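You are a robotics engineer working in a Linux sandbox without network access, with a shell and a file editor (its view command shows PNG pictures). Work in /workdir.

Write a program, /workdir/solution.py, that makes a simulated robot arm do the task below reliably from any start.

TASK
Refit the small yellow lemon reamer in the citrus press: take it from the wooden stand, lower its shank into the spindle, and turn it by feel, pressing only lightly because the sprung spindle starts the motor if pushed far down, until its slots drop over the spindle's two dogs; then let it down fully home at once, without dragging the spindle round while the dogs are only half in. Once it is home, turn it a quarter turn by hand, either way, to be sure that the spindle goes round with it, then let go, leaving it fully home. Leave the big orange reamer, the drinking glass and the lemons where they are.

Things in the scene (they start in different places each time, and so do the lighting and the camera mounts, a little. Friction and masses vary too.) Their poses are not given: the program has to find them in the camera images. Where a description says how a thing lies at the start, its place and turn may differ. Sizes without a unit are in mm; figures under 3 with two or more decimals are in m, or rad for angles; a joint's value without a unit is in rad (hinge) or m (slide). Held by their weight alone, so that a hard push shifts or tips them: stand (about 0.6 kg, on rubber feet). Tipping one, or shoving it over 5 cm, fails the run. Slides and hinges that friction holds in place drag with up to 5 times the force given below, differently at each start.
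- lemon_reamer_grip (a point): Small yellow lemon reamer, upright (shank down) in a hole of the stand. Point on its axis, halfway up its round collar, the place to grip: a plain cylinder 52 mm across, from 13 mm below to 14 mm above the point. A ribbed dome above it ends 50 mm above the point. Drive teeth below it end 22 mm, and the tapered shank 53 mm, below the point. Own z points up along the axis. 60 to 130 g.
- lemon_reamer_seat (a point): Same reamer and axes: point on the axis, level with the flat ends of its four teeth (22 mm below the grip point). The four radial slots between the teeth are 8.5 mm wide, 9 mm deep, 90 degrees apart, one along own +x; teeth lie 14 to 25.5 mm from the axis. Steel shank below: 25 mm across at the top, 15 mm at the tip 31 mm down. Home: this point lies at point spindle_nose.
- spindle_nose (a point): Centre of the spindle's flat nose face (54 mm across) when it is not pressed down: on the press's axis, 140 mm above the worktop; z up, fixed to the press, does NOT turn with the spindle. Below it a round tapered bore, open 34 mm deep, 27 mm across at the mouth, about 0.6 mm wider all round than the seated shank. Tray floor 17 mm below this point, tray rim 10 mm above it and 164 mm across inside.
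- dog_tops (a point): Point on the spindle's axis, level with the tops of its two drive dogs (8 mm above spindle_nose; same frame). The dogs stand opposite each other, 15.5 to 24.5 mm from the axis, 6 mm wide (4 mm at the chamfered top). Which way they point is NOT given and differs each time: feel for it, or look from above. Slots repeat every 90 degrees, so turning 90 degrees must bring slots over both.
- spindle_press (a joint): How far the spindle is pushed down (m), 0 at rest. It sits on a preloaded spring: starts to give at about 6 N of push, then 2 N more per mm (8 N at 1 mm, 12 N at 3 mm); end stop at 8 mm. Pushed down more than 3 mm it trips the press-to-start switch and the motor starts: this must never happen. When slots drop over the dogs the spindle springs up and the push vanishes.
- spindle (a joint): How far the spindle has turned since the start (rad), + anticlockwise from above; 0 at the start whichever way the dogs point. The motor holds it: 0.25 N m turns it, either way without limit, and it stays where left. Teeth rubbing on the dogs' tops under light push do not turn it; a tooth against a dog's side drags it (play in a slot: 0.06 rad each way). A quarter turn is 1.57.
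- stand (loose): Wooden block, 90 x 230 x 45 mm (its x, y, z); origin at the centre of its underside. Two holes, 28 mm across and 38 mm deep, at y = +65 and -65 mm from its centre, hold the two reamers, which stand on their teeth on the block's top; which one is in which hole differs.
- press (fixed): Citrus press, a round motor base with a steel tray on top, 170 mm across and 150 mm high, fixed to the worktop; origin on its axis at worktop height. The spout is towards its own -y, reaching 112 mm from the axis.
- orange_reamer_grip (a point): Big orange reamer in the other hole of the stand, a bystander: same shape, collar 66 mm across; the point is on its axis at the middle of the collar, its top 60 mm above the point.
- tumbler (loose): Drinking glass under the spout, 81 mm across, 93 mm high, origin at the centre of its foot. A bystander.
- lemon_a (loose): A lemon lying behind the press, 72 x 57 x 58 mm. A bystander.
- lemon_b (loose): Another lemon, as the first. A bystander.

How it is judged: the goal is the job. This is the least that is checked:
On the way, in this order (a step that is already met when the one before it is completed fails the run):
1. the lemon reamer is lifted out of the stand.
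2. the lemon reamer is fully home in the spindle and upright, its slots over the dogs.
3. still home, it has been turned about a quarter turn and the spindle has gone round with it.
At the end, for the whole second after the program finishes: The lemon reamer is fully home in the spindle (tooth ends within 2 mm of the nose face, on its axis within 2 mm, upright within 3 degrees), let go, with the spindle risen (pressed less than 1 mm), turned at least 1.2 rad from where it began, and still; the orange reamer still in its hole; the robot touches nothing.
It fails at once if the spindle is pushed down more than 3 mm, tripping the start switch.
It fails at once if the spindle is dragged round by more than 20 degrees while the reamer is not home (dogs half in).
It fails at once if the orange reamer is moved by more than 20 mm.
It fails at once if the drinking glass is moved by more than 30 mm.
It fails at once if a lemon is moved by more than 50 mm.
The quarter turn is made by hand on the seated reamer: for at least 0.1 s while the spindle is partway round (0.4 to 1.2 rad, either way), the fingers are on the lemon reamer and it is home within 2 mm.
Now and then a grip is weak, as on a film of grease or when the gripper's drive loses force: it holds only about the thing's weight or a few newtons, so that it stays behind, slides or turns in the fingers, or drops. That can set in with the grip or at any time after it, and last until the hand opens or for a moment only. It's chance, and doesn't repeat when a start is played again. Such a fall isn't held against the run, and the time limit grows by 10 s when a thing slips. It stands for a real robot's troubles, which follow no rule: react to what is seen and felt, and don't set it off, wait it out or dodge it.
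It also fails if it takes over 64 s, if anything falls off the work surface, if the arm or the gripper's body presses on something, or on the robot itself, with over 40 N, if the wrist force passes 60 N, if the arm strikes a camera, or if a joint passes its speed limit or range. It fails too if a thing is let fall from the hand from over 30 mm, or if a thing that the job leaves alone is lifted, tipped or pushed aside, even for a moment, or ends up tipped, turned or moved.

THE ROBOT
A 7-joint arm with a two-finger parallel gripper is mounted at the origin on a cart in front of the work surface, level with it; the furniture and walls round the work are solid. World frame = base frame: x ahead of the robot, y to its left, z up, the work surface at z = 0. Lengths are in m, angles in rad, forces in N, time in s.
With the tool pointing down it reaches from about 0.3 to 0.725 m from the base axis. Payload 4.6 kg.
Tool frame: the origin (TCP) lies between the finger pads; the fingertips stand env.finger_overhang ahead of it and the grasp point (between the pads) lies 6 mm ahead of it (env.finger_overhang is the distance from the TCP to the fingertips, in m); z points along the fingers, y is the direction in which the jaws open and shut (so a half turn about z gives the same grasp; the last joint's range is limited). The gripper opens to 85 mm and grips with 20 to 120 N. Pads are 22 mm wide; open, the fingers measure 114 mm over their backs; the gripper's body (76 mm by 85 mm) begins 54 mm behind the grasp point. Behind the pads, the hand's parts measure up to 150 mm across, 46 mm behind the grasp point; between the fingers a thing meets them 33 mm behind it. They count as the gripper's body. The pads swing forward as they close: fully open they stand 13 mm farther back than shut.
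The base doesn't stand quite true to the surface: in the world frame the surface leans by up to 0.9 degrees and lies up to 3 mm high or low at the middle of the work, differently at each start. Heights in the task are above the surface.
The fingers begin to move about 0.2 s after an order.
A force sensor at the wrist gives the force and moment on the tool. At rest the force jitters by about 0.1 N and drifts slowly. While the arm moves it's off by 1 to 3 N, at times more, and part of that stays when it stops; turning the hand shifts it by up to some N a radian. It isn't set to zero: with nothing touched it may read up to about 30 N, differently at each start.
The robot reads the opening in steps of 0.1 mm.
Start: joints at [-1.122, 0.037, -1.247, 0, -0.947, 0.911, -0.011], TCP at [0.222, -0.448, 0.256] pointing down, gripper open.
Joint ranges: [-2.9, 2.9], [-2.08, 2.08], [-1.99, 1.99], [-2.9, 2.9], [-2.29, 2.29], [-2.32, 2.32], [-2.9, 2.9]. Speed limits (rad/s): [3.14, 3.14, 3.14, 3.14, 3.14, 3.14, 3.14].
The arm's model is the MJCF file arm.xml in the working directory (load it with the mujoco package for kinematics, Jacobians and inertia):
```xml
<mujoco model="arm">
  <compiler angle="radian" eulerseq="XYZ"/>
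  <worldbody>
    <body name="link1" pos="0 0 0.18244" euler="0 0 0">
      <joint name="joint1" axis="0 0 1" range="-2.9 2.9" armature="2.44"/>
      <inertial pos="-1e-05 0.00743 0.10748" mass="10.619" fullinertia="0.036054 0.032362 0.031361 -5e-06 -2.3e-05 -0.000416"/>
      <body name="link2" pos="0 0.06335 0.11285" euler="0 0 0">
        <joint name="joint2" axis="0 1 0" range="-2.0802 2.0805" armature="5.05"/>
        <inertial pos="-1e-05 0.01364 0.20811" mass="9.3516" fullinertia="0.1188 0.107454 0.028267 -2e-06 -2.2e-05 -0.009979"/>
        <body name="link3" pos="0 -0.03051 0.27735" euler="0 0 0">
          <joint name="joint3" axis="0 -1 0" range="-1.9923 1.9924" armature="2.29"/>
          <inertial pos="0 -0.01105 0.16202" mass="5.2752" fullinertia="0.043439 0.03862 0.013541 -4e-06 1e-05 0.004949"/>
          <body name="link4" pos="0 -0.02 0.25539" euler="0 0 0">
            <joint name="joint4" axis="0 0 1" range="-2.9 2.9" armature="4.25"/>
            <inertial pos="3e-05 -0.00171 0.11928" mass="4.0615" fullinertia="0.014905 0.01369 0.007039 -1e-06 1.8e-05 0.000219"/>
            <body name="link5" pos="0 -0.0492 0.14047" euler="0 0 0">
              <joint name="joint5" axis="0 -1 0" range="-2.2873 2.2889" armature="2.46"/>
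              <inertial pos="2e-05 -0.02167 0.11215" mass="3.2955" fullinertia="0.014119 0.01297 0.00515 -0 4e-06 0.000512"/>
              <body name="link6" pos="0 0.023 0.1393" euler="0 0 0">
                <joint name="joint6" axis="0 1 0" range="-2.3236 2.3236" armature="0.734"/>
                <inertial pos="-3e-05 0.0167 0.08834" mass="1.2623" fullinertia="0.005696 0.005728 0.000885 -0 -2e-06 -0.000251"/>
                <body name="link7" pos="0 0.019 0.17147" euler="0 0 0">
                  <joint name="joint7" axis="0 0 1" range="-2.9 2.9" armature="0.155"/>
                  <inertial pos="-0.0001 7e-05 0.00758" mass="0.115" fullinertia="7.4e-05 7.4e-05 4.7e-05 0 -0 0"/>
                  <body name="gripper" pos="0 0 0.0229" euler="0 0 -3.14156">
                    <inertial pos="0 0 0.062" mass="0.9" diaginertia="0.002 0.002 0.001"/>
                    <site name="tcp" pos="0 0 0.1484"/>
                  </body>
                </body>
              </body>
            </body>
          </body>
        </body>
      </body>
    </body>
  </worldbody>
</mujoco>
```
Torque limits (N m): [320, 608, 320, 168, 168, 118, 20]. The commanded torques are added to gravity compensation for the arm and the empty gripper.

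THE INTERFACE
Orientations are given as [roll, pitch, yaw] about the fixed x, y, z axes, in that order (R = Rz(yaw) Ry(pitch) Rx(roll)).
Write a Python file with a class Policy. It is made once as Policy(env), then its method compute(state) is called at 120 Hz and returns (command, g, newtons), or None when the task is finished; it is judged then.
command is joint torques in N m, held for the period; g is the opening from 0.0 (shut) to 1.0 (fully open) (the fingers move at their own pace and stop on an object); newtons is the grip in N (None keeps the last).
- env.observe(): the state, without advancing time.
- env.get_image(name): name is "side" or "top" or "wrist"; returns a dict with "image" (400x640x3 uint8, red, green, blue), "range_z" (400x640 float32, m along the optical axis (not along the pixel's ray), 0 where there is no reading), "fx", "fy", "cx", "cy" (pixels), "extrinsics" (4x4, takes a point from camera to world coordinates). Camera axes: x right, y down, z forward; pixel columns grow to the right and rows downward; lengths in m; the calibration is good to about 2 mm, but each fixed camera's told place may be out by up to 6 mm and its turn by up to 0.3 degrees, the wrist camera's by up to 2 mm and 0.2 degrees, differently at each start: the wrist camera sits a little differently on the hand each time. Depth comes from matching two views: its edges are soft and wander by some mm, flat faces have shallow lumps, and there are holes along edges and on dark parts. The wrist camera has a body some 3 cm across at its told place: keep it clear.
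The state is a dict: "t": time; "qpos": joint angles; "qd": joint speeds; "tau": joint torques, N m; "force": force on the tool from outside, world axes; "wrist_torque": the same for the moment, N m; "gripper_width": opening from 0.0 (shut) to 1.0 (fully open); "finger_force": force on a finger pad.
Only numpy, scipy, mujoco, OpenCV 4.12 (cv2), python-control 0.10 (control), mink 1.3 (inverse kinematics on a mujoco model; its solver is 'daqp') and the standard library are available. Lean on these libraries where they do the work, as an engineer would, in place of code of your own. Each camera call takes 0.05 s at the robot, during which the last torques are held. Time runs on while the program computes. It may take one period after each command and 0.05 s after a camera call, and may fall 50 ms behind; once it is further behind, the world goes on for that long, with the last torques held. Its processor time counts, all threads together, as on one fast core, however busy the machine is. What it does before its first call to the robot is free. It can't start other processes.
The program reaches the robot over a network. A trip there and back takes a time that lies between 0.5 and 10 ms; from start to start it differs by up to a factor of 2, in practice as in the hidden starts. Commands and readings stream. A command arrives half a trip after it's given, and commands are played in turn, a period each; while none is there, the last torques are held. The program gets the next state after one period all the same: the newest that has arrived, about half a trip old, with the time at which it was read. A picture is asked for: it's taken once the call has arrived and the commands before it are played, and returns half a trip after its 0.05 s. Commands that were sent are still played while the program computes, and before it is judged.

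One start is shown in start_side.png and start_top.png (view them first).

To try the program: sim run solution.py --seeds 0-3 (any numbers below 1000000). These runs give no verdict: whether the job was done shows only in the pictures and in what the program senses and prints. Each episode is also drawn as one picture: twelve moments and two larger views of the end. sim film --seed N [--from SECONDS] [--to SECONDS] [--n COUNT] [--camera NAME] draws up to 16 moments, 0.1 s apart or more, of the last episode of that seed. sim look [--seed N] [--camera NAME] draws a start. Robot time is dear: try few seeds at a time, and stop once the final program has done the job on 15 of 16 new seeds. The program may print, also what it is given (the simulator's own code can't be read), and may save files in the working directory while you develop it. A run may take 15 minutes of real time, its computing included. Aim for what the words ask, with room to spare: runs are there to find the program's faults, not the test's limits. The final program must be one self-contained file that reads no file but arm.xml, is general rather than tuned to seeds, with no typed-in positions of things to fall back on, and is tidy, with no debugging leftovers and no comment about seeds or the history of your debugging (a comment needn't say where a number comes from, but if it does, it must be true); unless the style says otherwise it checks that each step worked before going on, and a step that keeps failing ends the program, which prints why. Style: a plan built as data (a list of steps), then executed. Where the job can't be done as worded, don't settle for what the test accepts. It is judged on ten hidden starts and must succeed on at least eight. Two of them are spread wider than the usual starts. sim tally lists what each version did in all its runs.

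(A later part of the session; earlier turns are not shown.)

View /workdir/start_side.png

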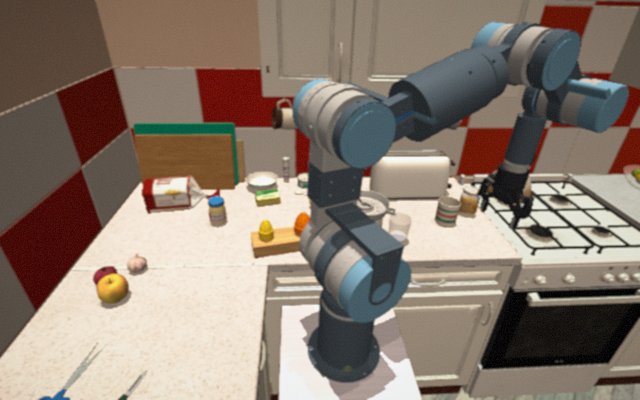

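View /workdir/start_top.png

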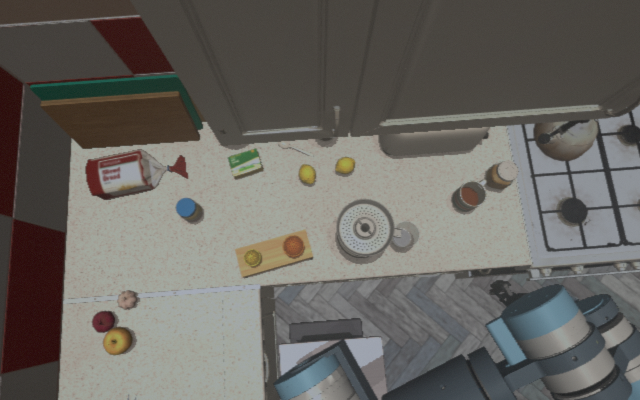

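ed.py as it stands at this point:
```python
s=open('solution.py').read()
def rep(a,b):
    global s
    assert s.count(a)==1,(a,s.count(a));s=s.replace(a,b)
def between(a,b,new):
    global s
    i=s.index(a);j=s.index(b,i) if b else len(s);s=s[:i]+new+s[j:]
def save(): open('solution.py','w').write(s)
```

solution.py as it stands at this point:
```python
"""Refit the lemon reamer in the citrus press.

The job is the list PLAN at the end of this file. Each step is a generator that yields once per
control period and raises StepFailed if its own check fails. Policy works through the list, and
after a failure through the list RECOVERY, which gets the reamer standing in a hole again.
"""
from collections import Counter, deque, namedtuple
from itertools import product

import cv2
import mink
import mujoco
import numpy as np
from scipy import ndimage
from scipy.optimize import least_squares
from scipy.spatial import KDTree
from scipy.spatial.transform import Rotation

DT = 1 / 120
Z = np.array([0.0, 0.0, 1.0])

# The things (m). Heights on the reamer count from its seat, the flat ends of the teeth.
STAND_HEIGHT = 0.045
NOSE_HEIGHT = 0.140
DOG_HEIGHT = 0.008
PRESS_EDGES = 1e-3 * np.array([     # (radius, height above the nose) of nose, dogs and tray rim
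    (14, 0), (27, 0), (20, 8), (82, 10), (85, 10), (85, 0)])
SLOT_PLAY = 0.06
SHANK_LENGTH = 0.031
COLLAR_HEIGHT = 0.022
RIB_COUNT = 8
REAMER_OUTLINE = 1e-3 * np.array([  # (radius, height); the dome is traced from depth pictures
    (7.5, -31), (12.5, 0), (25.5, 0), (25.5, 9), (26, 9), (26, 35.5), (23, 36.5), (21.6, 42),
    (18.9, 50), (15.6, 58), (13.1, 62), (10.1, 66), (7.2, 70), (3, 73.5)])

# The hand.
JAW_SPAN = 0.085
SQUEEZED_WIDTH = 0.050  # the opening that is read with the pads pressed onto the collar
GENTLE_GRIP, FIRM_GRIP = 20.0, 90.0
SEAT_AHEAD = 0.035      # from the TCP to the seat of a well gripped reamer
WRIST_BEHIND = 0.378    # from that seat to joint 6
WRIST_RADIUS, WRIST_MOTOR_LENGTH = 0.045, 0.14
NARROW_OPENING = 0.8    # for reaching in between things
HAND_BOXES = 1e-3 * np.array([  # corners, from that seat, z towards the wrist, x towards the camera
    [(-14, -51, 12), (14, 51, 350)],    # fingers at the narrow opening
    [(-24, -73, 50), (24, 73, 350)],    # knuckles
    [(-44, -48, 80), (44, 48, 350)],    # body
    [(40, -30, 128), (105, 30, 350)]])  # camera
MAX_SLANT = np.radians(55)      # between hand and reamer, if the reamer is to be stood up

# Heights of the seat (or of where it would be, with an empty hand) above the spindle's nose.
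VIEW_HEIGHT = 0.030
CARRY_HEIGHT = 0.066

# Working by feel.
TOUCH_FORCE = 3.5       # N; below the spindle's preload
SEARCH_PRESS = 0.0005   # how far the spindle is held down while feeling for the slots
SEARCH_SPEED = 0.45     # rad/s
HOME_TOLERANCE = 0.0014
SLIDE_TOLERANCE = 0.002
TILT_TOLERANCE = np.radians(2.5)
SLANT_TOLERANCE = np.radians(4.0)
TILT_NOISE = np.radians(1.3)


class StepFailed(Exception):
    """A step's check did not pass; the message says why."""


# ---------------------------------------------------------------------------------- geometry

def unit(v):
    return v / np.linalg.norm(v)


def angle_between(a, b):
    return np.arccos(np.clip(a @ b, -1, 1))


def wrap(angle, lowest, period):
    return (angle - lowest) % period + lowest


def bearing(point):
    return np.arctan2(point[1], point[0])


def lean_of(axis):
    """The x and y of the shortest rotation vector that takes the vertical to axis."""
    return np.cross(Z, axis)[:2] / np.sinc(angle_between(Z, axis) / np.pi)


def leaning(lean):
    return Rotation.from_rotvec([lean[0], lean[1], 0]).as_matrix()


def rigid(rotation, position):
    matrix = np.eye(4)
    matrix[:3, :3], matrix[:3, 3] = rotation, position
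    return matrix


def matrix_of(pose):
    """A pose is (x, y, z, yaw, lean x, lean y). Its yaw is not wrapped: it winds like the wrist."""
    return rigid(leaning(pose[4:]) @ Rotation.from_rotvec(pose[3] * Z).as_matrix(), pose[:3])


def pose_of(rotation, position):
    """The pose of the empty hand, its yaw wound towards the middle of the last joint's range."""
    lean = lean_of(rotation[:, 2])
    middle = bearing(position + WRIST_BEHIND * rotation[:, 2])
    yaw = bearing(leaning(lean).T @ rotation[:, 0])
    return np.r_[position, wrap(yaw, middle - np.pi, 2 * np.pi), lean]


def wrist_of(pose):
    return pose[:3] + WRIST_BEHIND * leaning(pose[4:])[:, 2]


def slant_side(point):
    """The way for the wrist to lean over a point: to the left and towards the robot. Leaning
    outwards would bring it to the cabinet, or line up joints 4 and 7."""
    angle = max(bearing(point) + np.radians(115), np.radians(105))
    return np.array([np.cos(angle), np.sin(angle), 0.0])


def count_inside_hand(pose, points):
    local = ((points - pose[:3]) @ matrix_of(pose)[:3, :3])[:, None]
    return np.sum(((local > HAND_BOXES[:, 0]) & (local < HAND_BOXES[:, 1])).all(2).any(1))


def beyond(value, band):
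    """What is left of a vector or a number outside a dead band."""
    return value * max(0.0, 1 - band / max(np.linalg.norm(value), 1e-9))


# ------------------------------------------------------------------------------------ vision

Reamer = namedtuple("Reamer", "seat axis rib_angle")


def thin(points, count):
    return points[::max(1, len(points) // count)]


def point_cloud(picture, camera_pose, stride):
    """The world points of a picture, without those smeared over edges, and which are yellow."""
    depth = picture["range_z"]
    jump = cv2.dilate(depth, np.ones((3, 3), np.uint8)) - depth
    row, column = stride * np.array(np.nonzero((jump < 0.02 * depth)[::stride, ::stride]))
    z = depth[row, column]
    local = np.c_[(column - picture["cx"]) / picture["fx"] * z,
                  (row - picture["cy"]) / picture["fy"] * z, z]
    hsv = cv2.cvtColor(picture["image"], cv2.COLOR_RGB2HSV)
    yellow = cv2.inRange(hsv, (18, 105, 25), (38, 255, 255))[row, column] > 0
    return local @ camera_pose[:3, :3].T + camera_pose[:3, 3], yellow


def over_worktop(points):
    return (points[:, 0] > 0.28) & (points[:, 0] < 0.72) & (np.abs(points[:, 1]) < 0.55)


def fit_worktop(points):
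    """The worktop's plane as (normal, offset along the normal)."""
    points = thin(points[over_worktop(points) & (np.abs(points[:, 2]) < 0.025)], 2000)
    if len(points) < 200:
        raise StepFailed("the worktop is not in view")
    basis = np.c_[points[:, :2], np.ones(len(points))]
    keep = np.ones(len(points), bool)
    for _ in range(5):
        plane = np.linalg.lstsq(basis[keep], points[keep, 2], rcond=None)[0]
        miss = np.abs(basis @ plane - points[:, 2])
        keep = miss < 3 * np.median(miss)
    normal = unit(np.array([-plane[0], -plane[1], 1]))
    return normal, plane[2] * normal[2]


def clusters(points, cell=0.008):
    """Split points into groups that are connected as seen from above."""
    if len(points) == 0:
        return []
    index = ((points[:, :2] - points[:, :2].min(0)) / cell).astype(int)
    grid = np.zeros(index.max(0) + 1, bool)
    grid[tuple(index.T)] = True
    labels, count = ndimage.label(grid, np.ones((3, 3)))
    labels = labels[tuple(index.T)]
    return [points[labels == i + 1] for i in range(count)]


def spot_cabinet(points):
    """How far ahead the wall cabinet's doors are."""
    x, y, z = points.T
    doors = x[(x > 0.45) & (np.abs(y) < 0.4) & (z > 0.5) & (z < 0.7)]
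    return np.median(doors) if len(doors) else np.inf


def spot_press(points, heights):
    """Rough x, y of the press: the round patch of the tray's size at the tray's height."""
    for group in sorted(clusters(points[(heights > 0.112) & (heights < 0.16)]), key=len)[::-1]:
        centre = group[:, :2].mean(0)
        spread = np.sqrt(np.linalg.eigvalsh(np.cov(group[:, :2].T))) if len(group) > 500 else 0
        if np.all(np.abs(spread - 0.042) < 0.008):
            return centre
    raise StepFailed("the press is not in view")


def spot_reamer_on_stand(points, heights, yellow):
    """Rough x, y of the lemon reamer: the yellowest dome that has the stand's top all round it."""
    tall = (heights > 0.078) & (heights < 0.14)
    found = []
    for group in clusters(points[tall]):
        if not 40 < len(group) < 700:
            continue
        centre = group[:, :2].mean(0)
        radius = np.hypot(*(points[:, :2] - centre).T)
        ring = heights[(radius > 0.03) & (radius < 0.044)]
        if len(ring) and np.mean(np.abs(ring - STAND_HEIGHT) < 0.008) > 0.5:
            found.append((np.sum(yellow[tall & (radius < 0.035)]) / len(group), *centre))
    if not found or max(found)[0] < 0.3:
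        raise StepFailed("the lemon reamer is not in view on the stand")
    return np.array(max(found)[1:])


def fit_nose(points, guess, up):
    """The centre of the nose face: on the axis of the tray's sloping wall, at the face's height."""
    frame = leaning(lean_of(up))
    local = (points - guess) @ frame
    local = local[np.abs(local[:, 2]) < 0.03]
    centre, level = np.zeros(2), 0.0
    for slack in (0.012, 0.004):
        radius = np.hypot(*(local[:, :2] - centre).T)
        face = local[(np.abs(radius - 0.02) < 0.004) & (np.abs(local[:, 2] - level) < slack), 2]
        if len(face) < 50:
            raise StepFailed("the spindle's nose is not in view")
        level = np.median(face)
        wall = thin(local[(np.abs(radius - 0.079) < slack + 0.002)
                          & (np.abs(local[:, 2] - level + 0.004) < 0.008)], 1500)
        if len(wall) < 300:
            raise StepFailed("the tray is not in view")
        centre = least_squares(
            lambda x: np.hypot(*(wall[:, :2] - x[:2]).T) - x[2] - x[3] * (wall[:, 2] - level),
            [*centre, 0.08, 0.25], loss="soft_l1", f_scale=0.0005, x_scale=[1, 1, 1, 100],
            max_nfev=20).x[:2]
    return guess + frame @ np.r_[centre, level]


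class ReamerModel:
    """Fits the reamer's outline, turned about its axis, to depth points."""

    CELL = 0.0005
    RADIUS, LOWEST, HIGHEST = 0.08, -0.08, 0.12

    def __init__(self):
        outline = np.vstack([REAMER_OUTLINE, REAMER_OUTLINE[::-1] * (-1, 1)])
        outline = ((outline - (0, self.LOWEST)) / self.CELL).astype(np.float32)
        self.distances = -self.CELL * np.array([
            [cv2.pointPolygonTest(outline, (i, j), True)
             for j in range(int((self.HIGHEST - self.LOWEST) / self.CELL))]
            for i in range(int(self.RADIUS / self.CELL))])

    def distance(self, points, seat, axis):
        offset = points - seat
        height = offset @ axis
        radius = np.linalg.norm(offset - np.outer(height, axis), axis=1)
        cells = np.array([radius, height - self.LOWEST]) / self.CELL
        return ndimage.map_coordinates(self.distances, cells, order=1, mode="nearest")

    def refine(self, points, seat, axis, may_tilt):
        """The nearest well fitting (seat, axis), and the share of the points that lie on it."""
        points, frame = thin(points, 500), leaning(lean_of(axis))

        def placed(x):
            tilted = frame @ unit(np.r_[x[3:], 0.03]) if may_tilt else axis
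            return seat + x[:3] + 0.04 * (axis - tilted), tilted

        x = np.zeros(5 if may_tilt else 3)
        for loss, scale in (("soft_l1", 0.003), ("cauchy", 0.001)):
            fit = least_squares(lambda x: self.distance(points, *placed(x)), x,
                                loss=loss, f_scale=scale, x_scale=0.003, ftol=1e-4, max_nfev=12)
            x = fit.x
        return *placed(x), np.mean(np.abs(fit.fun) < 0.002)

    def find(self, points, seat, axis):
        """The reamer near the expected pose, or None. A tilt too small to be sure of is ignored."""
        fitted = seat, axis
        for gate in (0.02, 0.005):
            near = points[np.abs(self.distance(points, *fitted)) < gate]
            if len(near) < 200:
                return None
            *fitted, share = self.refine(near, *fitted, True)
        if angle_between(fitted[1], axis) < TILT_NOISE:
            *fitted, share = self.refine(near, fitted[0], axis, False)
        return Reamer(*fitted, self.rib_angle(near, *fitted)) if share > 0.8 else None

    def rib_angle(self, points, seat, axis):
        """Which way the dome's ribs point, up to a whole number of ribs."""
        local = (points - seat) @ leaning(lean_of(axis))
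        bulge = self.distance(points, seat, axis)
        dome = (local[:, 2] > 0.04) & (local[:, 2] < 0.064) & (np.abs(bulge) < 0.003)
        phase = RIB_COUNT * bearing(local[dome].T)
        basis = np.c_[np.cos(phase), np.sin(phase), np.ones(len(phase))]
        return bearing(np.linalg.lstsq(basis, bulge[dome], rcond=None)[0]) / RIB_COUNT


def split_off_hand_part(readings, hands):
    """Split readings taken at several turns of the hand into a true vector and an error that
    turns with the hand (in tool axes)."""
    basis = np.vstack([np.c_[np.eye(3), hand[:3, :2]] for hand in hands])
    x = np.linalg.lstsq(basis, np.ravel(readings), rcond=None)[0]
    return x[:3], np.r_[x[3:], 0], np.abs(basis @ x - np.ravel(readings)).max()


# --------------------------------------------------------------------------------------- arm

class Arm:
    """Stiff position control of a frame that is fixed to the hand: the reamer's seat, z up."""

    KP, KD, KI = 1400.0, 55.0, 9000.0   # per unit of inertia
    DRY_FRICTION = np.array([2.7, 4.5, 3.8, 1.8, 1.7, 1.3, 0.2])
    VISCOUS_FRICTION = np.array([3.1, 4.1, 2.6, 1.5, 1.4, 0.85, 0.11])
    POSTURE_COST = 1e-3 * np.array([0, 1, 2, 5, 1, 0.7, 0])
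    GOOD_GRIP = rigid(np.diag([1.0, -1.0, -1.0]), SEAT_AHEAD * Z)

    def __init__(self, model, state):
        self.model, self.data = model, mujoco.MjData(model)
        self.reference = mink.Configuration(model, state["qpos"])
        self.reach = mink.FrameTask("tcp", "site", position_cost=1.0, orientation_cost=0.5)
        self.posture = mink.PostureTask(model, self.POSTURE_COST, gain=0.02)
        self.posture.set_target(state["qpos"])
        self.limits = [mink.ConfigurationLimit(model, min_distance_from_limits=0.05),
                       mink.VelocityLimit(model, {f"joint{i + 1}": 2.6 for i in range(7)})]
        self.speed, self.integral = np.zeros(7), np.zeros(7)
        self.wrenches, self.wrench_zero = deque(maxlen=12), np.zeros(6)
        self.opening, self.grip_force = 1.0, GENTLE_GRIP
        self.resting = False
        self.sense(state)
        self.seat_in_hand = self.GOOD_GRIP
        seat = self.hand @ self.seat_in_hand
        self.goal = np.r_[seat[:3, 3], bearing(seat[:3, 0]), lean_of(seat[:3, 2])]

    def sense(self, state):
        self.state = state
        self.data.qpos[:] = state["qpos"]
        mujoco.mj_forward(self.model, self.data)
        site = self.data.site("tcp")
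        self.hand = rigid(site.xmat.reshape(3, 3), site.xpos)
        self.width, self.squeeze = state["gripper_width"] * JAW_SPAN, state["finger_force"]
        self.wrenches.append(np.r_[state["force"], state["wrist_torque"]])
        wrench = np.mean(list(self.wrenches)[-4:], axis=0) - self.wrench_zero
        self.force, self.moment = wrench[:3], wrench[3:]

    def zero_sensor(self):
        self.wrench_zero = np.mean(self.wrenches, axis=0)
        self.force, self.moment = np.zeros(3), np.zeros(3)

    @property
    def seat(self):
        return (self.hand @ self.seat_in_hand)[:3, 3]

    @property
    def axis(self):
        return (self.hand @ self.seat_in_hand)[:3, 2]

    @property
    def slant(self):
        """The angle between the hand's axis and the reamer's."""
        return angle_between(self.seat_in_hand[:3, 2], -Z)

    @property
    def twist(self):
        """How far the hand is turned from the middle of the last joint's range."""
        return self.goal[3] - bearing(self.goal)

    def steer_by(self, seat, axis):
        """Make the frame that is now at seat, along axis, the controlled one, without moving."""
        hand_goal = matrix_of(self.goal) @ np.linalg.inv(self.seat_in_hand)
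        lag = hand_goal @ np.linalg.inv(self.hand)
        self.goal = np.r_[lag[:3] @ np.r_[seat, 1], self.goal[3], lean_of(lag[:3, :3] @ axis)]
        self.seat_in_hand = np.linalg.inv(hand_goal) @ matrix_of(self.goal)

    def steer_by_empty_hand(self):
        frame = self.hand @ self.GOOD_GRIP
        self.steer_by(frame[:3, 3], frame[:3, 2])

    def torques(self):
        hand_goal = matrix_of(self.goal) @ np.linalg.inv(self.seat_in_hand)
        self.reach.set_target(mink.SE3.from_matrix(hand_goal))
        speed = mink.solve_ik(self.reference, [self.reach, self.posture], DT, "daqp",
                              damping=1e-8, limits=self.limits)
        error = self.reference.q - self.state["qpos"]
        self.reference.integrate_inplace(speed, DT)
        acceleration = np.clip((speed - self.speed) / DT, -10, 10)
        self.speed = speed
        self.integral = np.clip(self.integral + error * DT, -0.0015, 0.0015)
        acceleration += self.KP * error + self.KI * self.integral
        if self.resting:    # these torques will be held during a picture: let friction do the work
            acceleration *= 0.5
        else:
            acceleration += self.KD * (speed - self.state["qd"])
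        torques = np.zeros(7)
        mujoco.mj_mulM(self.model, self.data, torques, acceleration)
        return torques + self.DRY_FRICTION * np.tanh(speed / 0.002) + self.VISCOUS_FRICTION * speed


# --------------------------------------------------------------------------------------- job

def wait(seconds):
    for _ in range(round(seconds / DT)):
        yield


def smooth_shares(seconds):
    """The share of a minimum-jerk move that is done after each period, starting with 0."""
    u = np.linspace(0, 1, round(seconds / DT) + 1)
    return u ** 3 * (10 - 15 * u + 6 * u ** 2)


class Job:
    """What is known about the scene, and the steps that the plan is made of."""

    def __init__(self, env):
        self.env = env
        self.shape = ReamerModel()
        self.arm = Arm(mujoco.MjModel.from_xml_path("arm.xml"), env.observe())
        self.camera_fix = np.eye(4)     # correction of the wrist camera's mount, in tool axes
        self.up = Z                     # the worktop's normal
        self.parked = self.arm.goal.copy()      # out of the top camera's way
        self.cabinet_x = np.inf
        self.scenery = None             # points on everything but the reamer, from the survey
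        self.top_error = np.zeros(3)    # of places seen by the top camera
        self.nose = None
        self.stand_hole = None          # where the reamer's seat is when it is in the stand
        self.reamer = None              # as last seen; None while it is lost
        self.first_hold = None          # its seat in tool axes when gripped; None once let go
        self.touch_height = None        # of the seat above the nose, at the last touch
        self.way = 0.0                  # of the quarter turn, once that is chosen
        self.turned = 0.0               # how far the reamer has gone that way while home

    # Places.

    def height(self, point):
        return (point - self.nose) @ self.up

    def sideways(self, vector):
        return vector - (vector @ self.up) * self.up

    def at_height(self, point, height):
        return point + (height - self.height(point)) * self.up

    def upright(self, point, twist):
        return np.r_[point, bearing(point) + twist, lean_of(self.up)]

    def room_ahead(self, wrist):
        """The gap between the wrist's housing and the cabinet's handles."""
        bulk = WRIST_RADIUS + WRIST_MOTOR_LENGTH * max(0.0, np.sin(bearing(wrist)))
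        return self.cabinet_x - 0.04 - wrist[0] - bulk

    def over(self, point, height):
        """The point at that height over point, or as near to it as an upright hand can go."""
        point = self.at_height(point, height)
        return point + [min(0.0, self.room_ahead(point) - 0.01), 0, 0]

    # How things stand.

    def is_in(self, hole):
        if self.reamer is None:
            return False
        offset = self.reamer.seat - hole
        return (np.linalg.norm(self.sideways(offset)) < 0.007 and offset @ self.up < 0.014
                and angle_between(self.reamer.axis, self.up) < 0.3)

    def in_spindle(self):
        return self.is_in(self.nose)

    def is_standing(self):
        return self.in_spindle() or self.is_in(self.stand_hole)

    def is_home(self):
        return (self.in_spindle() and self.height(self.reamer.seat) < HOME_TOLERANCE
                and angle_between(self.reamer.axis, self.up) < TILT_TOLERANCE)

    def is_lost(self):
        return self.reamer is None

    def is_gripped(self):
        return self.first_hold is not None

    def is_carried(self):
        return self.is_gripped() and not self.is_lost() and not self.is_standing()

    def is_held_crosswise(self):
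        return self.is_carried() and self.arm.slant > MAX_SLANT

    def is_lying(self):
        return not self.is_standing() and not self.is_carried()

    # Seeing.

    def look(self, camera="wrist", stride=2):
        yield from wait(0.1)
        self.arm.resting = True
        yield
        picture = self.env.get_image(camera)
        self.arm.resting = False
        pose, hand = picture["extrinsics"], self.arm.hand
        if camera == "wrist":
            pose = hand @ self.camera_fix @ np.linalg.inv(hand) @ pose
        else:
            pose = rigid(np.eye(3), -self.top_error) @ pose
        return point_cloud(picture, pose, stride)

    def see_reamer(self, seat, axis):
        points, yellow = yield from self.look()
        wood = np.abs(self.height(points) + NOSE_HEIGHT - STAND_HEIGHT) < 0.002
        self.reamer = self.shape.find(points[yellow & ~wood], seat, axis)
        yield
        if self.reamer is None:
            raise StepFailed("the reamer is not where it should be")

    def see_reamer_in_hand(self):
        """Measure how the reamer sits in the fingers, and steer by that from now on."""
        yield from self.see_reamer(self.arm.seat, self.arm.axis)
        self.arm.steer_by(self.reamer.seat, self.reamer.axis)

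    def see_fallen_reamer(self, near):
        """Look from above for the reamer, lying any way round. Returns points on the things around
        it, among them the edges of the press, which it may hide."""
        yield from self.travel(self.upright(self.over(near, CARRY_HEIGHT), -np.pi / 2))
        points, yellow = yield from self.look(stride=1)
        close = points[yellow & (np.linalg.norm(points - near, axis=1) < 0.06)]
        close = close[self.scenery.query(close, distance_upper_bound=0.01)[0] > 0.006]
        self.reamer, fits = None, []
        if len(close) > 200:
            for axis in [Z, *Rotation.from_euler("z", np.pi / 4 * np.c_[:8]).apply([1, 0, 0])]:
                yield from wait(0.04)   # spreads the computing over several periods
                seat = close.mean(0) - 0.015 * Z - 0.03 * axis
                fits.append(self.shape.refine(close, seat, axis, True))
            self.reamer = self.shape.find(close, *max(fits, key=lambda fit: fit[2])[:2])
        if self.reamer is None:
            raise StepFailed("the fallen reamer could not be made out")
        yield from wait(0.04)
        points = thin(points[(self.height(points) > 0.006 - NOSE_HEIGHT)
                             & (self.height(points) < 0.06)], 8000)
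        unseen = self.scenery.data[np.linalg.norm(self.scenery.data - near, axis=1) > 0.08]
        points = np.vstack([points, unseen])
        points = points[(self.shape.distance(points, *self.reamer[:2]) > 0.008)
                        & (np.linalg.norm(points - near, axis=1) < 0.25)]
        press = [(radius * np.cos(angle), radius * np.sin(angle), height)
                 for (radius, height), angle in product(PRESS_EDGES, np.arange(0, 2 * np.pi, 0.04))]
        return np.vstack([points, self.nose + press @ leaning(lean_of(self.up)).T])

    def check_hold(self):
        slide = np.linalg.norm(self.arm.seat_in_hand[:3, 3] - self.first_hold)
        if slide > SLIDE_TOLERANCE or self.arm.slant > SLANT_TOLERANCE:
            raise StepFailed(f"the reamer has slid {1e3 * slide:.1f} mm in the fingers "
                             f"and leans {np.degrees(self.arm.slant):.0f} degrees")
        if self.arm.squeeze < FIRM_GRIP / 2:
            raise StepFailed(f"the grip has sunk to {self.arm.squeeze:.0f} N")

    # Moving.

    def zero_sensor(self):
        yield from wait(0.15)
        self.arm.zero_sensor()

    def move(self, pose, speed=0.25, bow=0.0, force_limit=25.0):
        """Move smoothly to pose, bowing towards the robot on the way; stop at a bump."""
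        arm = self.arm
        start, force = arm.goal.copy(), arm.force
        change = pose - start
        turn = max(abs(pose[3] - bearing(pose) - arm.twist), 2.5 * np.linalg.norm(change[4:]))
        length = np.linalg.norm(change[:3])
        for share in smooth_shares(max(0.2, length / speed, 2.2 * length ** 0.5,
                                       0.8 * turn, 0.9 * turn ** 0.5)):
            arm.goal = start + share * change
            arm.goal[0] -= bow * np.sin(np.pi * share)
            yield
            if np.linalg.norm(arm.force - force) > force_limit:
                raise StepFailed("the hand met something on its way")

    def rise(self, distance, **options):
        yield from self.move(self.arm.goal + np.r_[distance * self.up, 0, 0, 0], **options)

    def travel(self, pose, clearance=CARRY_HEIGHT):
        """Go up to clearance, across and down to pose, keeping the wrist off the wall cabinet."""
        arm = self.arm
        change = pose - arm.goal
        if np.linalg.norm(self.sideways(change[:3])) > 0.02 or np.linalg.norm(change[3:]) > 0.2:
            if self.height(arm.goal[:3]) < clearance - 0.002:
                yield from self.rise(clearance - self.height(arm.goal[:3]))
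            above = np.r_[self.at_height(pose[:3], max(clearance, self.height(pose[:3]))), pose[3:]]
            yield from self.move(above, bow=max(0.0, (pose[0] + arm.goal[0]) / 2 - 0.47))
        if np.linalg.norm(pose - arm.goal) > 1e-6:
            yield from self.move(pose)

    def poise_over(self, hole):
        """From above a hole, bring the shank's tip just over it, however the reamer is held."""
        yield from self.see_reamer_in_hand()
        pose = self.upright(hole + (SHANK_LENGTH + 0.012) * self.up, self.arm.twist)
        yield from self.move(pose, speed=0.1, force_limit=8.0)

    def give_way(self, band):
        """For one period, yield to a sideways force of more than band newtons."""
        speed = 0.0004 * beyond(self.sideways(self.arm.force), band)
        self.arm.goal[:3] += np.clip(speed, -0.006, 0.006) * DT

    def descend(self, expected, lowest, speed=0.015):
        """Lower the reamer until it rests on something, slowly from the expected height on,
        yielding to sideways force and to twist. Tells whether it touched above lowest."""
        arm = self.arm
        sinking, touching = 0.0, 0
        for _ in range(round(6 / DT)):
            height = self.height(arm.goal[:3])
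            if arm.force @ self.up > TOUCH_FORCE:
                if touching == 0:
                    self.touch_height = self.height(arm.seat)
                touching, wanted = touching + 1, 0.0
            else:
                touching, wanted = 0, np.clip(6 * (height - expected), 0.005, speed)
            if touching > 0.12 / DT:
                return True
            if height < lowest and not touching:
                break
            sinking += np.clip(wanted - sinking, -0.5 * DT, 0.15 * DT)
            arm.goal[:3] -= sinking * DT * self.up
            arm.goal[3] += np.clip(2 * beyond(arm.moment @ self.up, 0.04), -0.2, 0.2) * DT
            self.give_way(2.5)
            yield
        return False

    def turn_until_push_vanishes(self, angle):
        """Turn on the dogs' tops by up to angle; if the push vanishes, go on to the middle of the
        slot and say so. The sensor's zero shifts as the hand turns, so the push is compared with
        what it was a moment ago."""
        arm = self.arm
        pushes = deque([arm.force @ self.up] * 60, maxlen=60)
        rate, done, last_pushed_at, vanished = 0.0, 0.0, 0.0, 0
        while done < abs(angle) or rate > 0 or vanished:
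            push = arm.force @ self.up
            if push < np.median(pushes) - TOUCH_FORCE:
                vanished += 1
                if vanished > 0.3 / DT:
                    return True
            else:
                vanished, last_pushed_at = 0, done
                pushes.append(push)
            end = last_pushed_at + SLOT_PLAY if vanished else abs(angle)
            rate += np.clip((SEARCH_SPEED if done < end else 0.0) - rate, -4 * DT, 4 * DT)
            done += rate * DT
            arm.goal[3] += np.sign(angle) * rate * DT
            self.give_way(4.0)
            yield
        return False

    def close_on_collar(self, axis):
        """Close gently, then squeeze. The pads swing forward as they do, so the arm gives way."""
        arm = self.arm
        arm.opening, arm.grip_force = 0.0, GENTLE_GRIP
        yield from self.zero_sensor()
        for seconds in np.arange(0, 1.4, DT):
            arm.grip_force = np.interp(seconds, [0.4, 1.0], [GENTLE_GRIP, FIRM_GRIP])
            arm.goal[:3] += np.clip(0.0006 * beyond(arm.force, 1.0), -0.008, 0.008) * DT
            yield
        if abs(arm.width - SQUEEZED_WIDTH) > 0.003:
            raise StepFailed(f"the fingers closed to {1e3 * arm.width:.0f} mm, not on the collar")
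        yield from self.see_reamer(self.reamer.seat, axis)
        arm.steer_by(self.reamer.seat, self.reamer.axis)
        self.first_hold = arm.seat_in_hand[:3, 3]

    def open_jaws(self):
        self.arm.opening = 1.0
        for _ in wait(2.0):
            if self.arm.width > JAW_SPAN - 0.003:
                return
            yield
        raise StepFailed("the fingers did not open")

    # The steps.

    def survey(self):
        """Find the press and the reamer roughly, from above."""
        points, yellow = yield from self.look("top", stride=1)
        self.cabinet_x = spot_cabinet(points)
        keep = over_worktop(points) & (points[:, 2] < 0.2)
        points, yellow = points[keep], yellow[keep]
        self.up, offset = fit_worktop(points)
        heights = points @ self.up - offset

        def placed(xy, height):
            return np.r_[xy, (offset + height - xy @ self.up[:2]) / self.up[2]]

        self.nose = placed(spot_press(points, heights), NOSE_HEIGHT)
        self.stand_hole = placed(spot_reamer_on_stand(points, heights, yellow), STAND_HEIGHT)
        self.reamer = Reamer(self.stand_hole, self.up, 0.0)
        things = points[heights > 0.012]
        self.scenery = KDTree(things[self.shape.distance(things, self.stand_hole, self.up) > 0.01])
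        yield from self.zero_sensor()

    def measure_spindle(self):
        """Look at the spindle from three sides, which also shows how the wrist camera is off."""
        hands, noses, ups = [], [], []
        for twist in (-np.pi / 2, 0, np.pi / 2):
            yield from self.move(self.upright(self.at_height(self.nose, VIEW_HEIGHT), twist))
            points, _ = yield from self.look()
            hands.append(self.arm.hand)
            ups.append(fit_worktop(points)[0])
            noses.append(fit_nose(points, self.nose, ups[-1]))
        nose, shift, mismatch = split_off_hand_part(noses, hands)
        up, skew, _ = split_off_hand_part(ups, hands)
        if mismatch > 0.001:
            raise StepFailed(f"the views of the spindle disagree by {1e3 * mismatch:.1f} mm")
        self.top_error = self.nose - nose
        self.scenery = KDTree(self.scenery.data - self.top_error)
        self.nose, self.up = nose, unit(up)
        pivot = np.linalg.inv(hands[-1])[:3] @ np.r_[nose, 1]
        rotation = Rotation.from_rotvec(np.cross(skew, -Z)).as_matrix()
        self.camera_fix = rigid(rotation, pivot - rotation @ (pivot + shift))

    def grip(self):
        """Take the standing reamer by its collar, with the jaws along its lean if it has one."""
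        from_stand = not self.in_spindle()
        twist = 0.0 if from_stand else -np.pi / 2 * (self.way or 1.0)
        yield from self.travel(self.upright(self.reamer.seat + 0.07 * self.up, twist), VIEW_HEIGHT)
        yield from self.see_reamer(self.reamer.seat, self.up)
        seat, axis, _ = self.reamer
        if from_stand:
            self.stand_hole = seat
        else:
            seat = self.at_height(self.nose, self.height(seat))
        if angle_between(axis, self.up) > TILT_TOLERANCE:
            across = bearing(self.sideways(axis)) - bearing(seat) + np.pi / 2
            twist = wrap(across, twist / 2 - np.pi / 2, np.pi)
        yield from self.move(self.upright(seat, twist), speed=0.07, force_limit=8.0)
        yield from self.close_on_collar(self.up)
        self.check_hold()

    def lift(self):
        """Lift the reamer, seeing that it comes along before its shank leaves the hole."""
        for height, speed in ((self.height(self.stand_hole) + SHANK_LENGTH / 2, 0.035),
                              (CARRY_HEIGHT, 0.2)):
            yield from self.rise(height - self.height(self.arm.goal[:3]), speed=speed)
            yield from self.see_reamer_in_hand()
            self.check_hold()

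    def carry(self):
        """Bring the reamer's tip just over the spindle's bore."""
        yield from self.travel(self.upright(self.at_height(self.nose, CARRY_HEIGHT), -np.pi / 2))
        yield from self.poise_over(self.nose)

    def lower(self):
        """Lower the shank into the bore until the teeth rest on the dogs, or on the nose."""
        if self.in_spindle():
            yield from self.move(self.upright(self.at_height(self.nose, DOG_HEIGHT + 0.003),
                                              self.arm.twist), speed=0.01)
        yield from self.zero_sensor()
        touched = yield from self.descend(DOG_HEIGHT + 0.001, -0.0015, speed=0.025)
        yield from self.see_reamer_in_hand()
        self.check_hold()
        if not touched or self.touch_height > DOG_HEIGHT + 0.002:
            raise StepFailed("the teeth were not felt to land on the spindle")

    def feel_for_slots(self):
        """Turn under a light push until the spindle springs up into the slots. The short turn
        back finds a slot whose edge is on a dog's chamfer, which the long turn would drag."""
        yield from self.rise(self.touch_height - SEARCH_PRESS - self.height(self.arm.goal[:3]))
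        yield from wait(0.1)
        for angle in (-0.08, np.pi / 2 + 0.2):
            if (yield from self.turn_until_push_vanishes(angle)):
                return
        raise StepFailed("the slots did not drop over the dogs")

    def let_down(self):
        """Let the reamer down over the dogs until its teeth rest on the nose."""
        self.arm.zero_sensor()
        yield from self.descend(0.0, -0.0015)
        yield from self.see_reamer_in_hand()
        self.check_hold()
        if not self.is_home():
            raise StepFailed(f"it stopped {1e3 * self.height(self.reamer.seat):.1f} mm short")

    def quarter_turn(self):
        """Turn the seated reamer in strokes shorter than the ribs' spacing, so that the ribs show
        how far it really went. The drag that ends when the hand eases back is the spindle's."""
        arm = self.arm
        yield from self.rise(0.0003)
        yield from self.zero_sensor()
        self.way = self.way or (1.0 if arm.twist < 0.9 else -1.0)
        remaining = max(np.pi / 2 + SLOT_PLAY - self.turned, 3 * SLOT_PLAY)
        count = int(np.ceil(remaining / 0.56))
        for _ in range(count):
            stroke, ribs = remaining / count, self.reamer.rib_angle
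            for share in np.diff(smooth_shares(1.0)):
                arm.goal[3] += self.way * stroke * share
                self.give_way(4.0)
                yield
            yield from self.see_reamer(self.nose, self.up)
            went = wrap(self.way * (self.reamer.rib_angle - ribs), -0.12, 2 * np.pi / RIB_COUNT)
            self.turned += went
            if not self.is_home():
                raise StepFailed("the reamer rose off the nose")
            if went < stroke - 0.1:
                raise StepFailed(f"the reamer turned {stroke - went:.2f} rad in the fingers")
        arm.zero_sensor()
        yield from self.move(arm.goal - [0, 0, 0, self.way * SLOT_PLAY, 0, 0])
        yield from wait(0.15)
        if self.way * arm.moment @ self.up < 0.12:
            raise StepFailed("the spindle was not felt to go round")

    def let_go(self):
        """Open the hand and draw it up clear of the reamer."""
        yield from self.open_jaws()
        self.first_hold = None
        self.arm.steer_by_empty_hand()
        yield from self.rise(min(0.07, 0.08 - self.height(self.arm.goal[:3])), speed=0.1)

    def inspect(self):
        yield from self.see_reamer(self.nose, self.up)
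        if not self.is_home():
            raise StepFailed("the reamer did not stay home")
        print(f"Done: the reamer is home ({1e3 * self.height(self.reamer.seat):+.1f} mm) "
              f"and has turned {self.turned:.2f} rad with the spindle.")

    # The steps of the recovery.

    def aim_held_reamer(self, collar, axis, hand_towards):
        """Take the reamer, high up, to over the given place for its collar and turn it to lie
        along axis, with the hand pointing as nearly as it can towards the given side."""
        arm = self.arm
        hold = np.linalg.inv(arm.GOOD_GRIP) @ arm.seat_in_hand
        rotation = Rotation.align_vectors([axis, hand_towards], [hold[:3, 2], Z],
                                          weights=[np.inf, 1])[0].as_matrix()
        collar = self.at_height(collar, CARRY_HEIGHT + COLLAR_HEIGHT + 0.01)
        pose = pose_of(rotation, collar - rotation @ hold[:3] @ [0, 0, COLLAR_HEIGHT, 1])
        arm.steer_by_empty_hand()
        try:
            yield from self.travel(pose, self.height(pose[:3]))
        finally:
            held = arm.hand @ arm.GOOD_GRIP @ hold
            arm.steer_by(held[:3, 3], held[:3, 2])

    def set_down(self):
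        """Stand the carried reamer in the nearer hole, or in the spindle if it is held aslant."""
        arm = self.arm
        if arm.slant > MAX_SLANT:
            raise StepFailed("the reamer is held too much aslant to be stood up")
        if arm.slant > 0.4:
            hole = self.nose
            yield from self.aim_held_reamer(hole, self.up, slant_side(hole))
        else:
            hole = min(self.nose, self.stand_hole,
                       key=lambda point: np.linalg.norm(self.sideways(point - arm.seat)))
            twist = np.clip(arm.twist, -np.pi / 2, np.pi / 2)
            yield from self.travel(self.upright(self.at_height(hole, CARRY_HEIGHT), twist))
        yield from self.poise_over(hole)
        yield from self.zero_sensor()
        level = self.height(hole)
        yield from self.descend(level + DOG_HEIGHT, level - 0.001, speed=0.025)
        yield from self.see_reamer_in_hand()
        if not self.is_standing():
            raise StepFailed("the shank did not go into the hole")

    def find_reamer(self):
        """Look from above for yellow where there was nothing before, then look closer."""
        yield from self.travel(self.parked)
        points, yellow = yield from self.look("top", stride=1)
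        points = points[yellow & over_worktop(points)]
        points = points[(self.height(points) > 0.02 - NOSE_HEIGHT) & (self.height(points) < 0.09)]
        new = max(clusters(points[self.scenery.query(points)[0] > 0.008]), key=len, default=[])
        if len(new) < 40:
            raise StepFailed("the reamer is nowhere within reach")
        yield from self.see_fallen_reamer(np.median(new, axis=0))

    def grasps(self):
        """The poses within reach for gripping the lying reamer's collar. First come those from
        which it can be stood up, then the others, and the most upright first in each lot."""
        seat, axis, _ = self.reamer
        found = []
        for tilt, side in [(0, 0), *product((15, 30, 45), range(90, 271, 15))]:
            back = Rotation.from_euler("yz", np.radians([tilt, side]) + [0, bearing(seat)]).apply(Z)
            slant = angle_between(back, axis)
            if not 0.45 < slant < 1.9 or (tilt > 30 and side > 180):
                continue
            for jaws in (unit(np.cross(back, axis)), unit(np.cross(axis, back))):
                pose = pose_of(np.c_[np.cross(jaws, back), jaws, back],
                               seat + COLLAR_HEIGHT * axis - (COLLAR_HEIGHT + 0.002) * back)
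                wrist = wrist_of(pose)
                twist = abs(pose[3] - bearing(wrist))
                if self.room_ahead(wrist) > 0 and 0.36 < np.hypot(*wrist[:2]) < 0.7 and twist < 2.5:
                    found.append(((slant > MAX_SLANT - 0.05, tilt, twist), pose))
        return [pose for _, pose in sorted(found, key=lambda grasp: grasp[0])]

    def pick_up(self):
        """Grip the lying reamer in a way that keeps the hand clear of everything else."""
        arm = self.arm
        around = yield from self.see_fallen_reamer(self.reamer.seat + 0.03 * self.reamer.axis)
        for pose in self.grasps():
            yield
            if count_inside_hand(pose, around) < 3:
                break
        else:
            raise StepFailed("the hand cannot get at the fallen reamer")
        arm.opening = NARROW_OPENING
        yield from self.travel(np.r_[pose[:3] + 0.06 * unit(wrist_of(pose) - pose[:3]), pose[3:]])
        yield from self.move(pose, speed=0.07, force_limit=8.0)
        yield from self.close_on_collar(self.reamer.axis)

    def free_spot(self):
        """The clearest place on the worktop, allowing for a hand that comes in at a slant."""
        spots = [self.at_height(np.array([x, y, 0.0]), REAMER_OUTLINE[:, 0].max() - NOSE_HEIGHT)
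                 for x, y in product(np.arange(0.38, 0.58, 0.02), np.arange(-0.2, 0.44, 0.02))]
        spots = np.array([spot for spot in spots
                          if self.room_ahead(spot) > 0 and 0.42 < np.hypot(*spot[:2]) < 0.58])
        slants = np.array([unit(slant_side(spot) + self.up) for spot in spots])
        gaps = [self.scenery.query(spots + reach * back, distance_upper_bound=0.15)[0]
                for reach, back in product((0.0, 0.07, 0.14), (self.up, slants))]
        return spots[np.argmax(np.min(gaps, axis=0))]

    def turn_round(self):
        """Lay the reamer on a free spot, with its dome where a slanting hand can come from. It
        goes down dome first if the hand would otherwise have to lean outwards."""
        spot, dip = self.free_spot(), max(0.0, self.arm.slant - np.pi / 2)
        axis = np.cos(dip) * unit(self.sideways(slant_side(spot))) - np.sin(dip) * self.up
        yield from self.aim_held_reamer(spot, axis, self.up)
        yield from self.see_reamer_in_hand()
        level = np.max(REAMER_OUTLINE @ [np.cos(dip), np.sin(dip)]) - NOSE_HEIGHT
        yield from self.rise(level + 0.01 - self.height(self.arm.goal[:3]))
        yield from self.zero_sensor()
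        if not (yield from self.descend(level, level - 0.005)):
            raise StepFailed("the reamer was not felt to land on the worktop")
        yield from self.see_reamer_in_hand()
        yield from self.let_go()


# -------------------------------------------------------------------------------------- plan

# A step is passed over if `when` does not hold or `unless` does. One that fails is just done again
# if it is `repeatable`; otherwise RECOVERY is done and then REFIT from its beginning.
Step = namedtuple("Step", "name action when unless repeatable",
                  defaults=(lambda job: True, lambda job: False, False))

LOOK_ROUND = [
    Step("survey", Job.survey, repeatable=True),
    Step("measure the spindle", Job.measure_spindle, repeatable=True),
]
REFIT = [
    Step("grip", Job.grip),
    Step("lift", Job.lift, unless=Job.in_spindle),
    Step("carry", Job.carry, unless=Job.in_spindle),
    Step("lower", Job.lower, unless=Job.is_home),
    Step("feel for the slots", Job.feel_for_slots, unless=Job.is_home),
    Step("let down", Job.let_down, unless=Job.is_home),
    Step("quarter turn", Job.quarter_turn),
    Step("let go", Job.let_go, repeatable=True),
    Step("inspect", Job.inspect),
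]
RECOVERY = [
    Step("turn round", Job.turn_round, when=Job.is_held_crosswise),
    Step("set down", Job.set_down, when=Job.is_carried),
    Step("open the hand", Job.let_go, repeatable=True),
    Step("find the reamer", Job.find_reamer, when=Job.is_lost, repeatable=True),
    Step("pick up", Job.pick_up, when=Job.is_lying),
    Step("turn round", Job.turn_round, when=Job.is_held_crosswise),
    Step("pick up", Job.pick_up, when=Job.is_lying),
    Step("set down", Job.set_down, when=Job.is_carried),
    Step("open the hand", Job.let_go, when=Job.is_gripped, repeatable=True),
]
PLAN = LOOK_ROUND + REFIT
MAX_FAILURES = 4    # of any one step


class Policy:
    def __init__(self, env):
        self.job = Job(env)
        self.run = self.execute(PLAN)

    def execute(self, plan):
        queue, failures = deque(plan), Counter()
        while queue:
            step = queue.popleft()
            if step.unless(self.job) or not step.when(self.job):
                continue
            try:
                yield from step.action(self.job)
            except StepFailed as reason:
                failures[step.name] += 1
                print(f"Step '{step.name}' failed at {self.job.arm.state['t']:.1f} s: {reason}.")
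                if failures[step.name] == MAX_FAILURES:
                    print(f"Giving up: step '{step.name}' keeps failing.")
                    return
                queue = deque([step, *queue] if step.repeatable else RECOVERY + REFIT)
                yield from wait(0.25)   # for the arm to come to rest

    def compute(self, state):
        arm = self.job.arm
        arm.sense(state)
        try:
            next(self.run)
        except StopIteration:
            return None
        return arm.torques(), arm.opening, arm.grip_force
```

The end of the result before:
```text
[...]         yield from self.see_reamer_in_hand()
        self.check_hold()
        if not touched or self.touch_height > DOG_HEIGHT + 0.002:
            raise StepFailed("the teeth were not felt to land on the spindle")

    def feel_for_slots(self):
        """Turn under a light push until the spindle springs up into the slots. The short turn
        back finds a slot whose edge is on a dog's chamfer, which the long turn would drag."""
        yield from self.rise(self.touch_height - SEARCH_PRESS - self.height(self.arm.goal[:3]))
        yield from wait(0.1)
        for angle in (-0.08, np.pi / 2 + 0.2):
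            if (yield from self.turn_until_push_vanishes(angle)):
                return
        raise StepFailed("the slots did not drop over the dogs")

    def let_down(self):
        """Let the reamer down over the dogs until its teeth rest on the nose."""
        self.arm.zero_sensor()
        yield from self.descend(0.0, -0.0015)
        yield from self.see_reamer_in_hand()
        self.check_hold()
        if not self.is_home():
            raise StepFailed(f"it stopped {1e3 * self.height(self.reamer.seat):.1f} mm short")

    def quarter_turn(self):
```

```bash
cd /workdir; python - <<'E'
from ed import *
between("def spot_press(","def spot_reamer_on_stand",'''def spot_press(points, heights):
    """Rough x, y of the press: the fullest patch of the tray's size at the tray's height."""
    level = thin(points[(heights > 0.112) & (heights < 0.16), :2], 800)
    if len(level) > 500:
        counts = KDTree(level).query_ball_point(level, TRAY_RADIUS, return_length=True)
        tray = level[np.hypot(*(level - level[np.argmax(counts)]).T) < TRAY_RADIUS + 0.01]
        if np.all(np.abs(tray.std(0) - TRAY_RADIUS / 2) < 0.008):
            return tray.mean(0)
    raise StepFailed("the press is not in view")


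''')
rep("DOG_HEIGHT = 0.008\n","DOG_HEIGHT = 0.008\nTRAY_RADIUS = 0.085\n")
between("def smooth_shares","class Job",'''def smooth(u):
    """The share of a minimum-jerk move that is done after the share u of its time."""
    return u ** 3 * (10 - 15 * u + 6 * u ** 2)


''')
rep("np.diff(smooth_shares(1.0))","np.diff(smooth(np.linspace(0, 1, round(1.0 / DT))))")
between('''        """Move smoothly to pose''',"    def rise(",'''        """Move smoothly to pose, bowing towards the robot on the way. Stop at once at a bump, and
        gently if the fingers slip off the collar."""
        arm = self.arm
        start, force, width = arm.goal.copy(), arm.force, arm.width
        change = pose - start
        turn = max(abs(pose[3] - bearing(pose) - arm.twist), 2.5 * np.linalg.norm(change[4:]))
        length = np.linalg.norm(change[:3])
        seconds = max(0.2, length / speed, 2.2 * length ** 0.5, 0.8 * turn, 0.9 * turn ** 0.5)
        progress, pace, slipped = 0.0, 1.0, False
        while progress < 1 and pace > 0:
            progress = min(1.0, progress + pace * DT / seconds)
            arm.goal = start + smooth(progress) * change
            arm.goal[0] -= bow * np.sin(np.pi * smooth(progress))
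            yield
            if np.linalg.norm(arm.force - force) > force_limit:
                raise StepFailed("the hand met something on its way")
            slipped = slipped or (self.is_gripped() and arm.width < width - 0.003)
            if slipped:
                pace -= DT / 0.25
        if slipped:
            raise StepFailed("the fingers have slipped off the collar")

''')
rep('''        self.reamer = self.shape.find(points[yellow & ~wood], seat, axis)
''','''        points = points[yellow & ~wood]
        self.reamer = (self.shape.find(points, seat, axis)
                       or self.shape.find(points, seat - 0.03 * axis, axis))    # slid far down
''')
rep('''RECOVERY = [
''','''RECOVERY = [
    Step("look in the hand", Job.see_reamer_in_hand, when=Job.is_gripped, unless=Job.is_lost),
''')
rep('''    def over(self''','''    def wrist_can_go(self, wrist):
        return self.room_ahead(wrist) > 0 and 0.36 < np.hypot(*wrist[:2]) < 0.7

    def over(self''')
rep("self.room_ahead(wrist) > 0 and 0.36 < np.hypot(*wrist[:2]) < 0.7 and twist < 2.5:","self.wrist_can_go(wrist) and twist < 2.5:")
rep('''        spots = np.array([spot for spot in spots
                          if self.room_ahead(spot) > 0 and 0.42 < np.hypot(*spot[:2]) < 0.58])
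''','''        spots = np.array([spot for spot in spots
                          if self.room_ahead(spot) > 0 and 0.43 < np.hypot(*spot[:2]) < 0.58])
''')
save()
E
cat >> kin.py <<'E'
    if max(E)>.001 or 'aslant' in done:
        i=int(np.argmax(E));print('     at',i/120,Q[i].round(2),Q[i-20].round(2),'slant',a.slant,j.reamer.axis)
E
for i in 0 1 5; do python kin.py $i > k$i.txt 2>&1 & done; wait; cat k[015].txt | grep -B1 "   at\|Error"
```

```text
[ 0.62 -0.15] 336 ptp T 25 v 2.60 v7 2.60 acc 575 q3 -1.49 q7 2.03 err 13.6 xmax 0.603
     at 2.775 [-0.59  0.14 -1.11  0.27 -1.64  0.11  0.52] [-0.5  -0.   -1.3   0.15 -1.22  0.54  0.96] slant 0.0 [ 0.0013 -0.0135  0.9999]
--
[0.57 0.21]  44 ptp T 29 v 2.60 v7 2.60 acc 594 q3 -1.74 q7 2.03 err 10.1 xmax 0.604
     at 10.008333333333333 [ 0.7  -0.   -1.51 -0.13 -0.19  1.42 -1.47] [ 0.74  0.01 -1.41 -0.25 -0.62  1.06 -1.03] slant 2.1073424255447017e-08 [ 0.0013 -0.0135  0.9999]
--
[0.58 0.21] 352 ptp T 26 v 2.60 v7 2.60 acc 531 q3 -1.45 q7 2.03 err 3.0 xmax 0.604
     at 3.8833333333333333 [ 0.07  0.06 -1.22  0.3  -1.5   0.18  0.65] [ 0.23 -0.07 -1.38  0.16 -1.13  0.58  1.08] slant 0.0 [ 0.0013 -0.0135  0.9999]
--
[0.59 0.15] 346 ptp T 26 v 2.60 v7 2.60 acc 521 q3 -1.46 q7 2.01 err 2.2 xmax 0.574
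     at 3.45 [-0.04 -0.   -1.27  0.29 -1.53  0.18  0.68] [ 0.13 -0.12 -1.4   0.14 -1.19  0.56  1.12] slant 7.884953353001449e-08 [-0.0117 -0.0007  0.9999]
--
[ 0.64 -0.14] 322 ptp T 28 v 2.60 v7 2.60 acc 601 q3 -1.79 q7 2.03 err 4.0 xmax 0.592
     at 2.725 [-0.6   0.1  -1.17  0.26 -1.4   0.44  0.74] [-0.44  0.04 -1.28  0.11 -0.99  0.81  1.17] slant 0.0 [ 0.014  -0.0022  0.9999]
```

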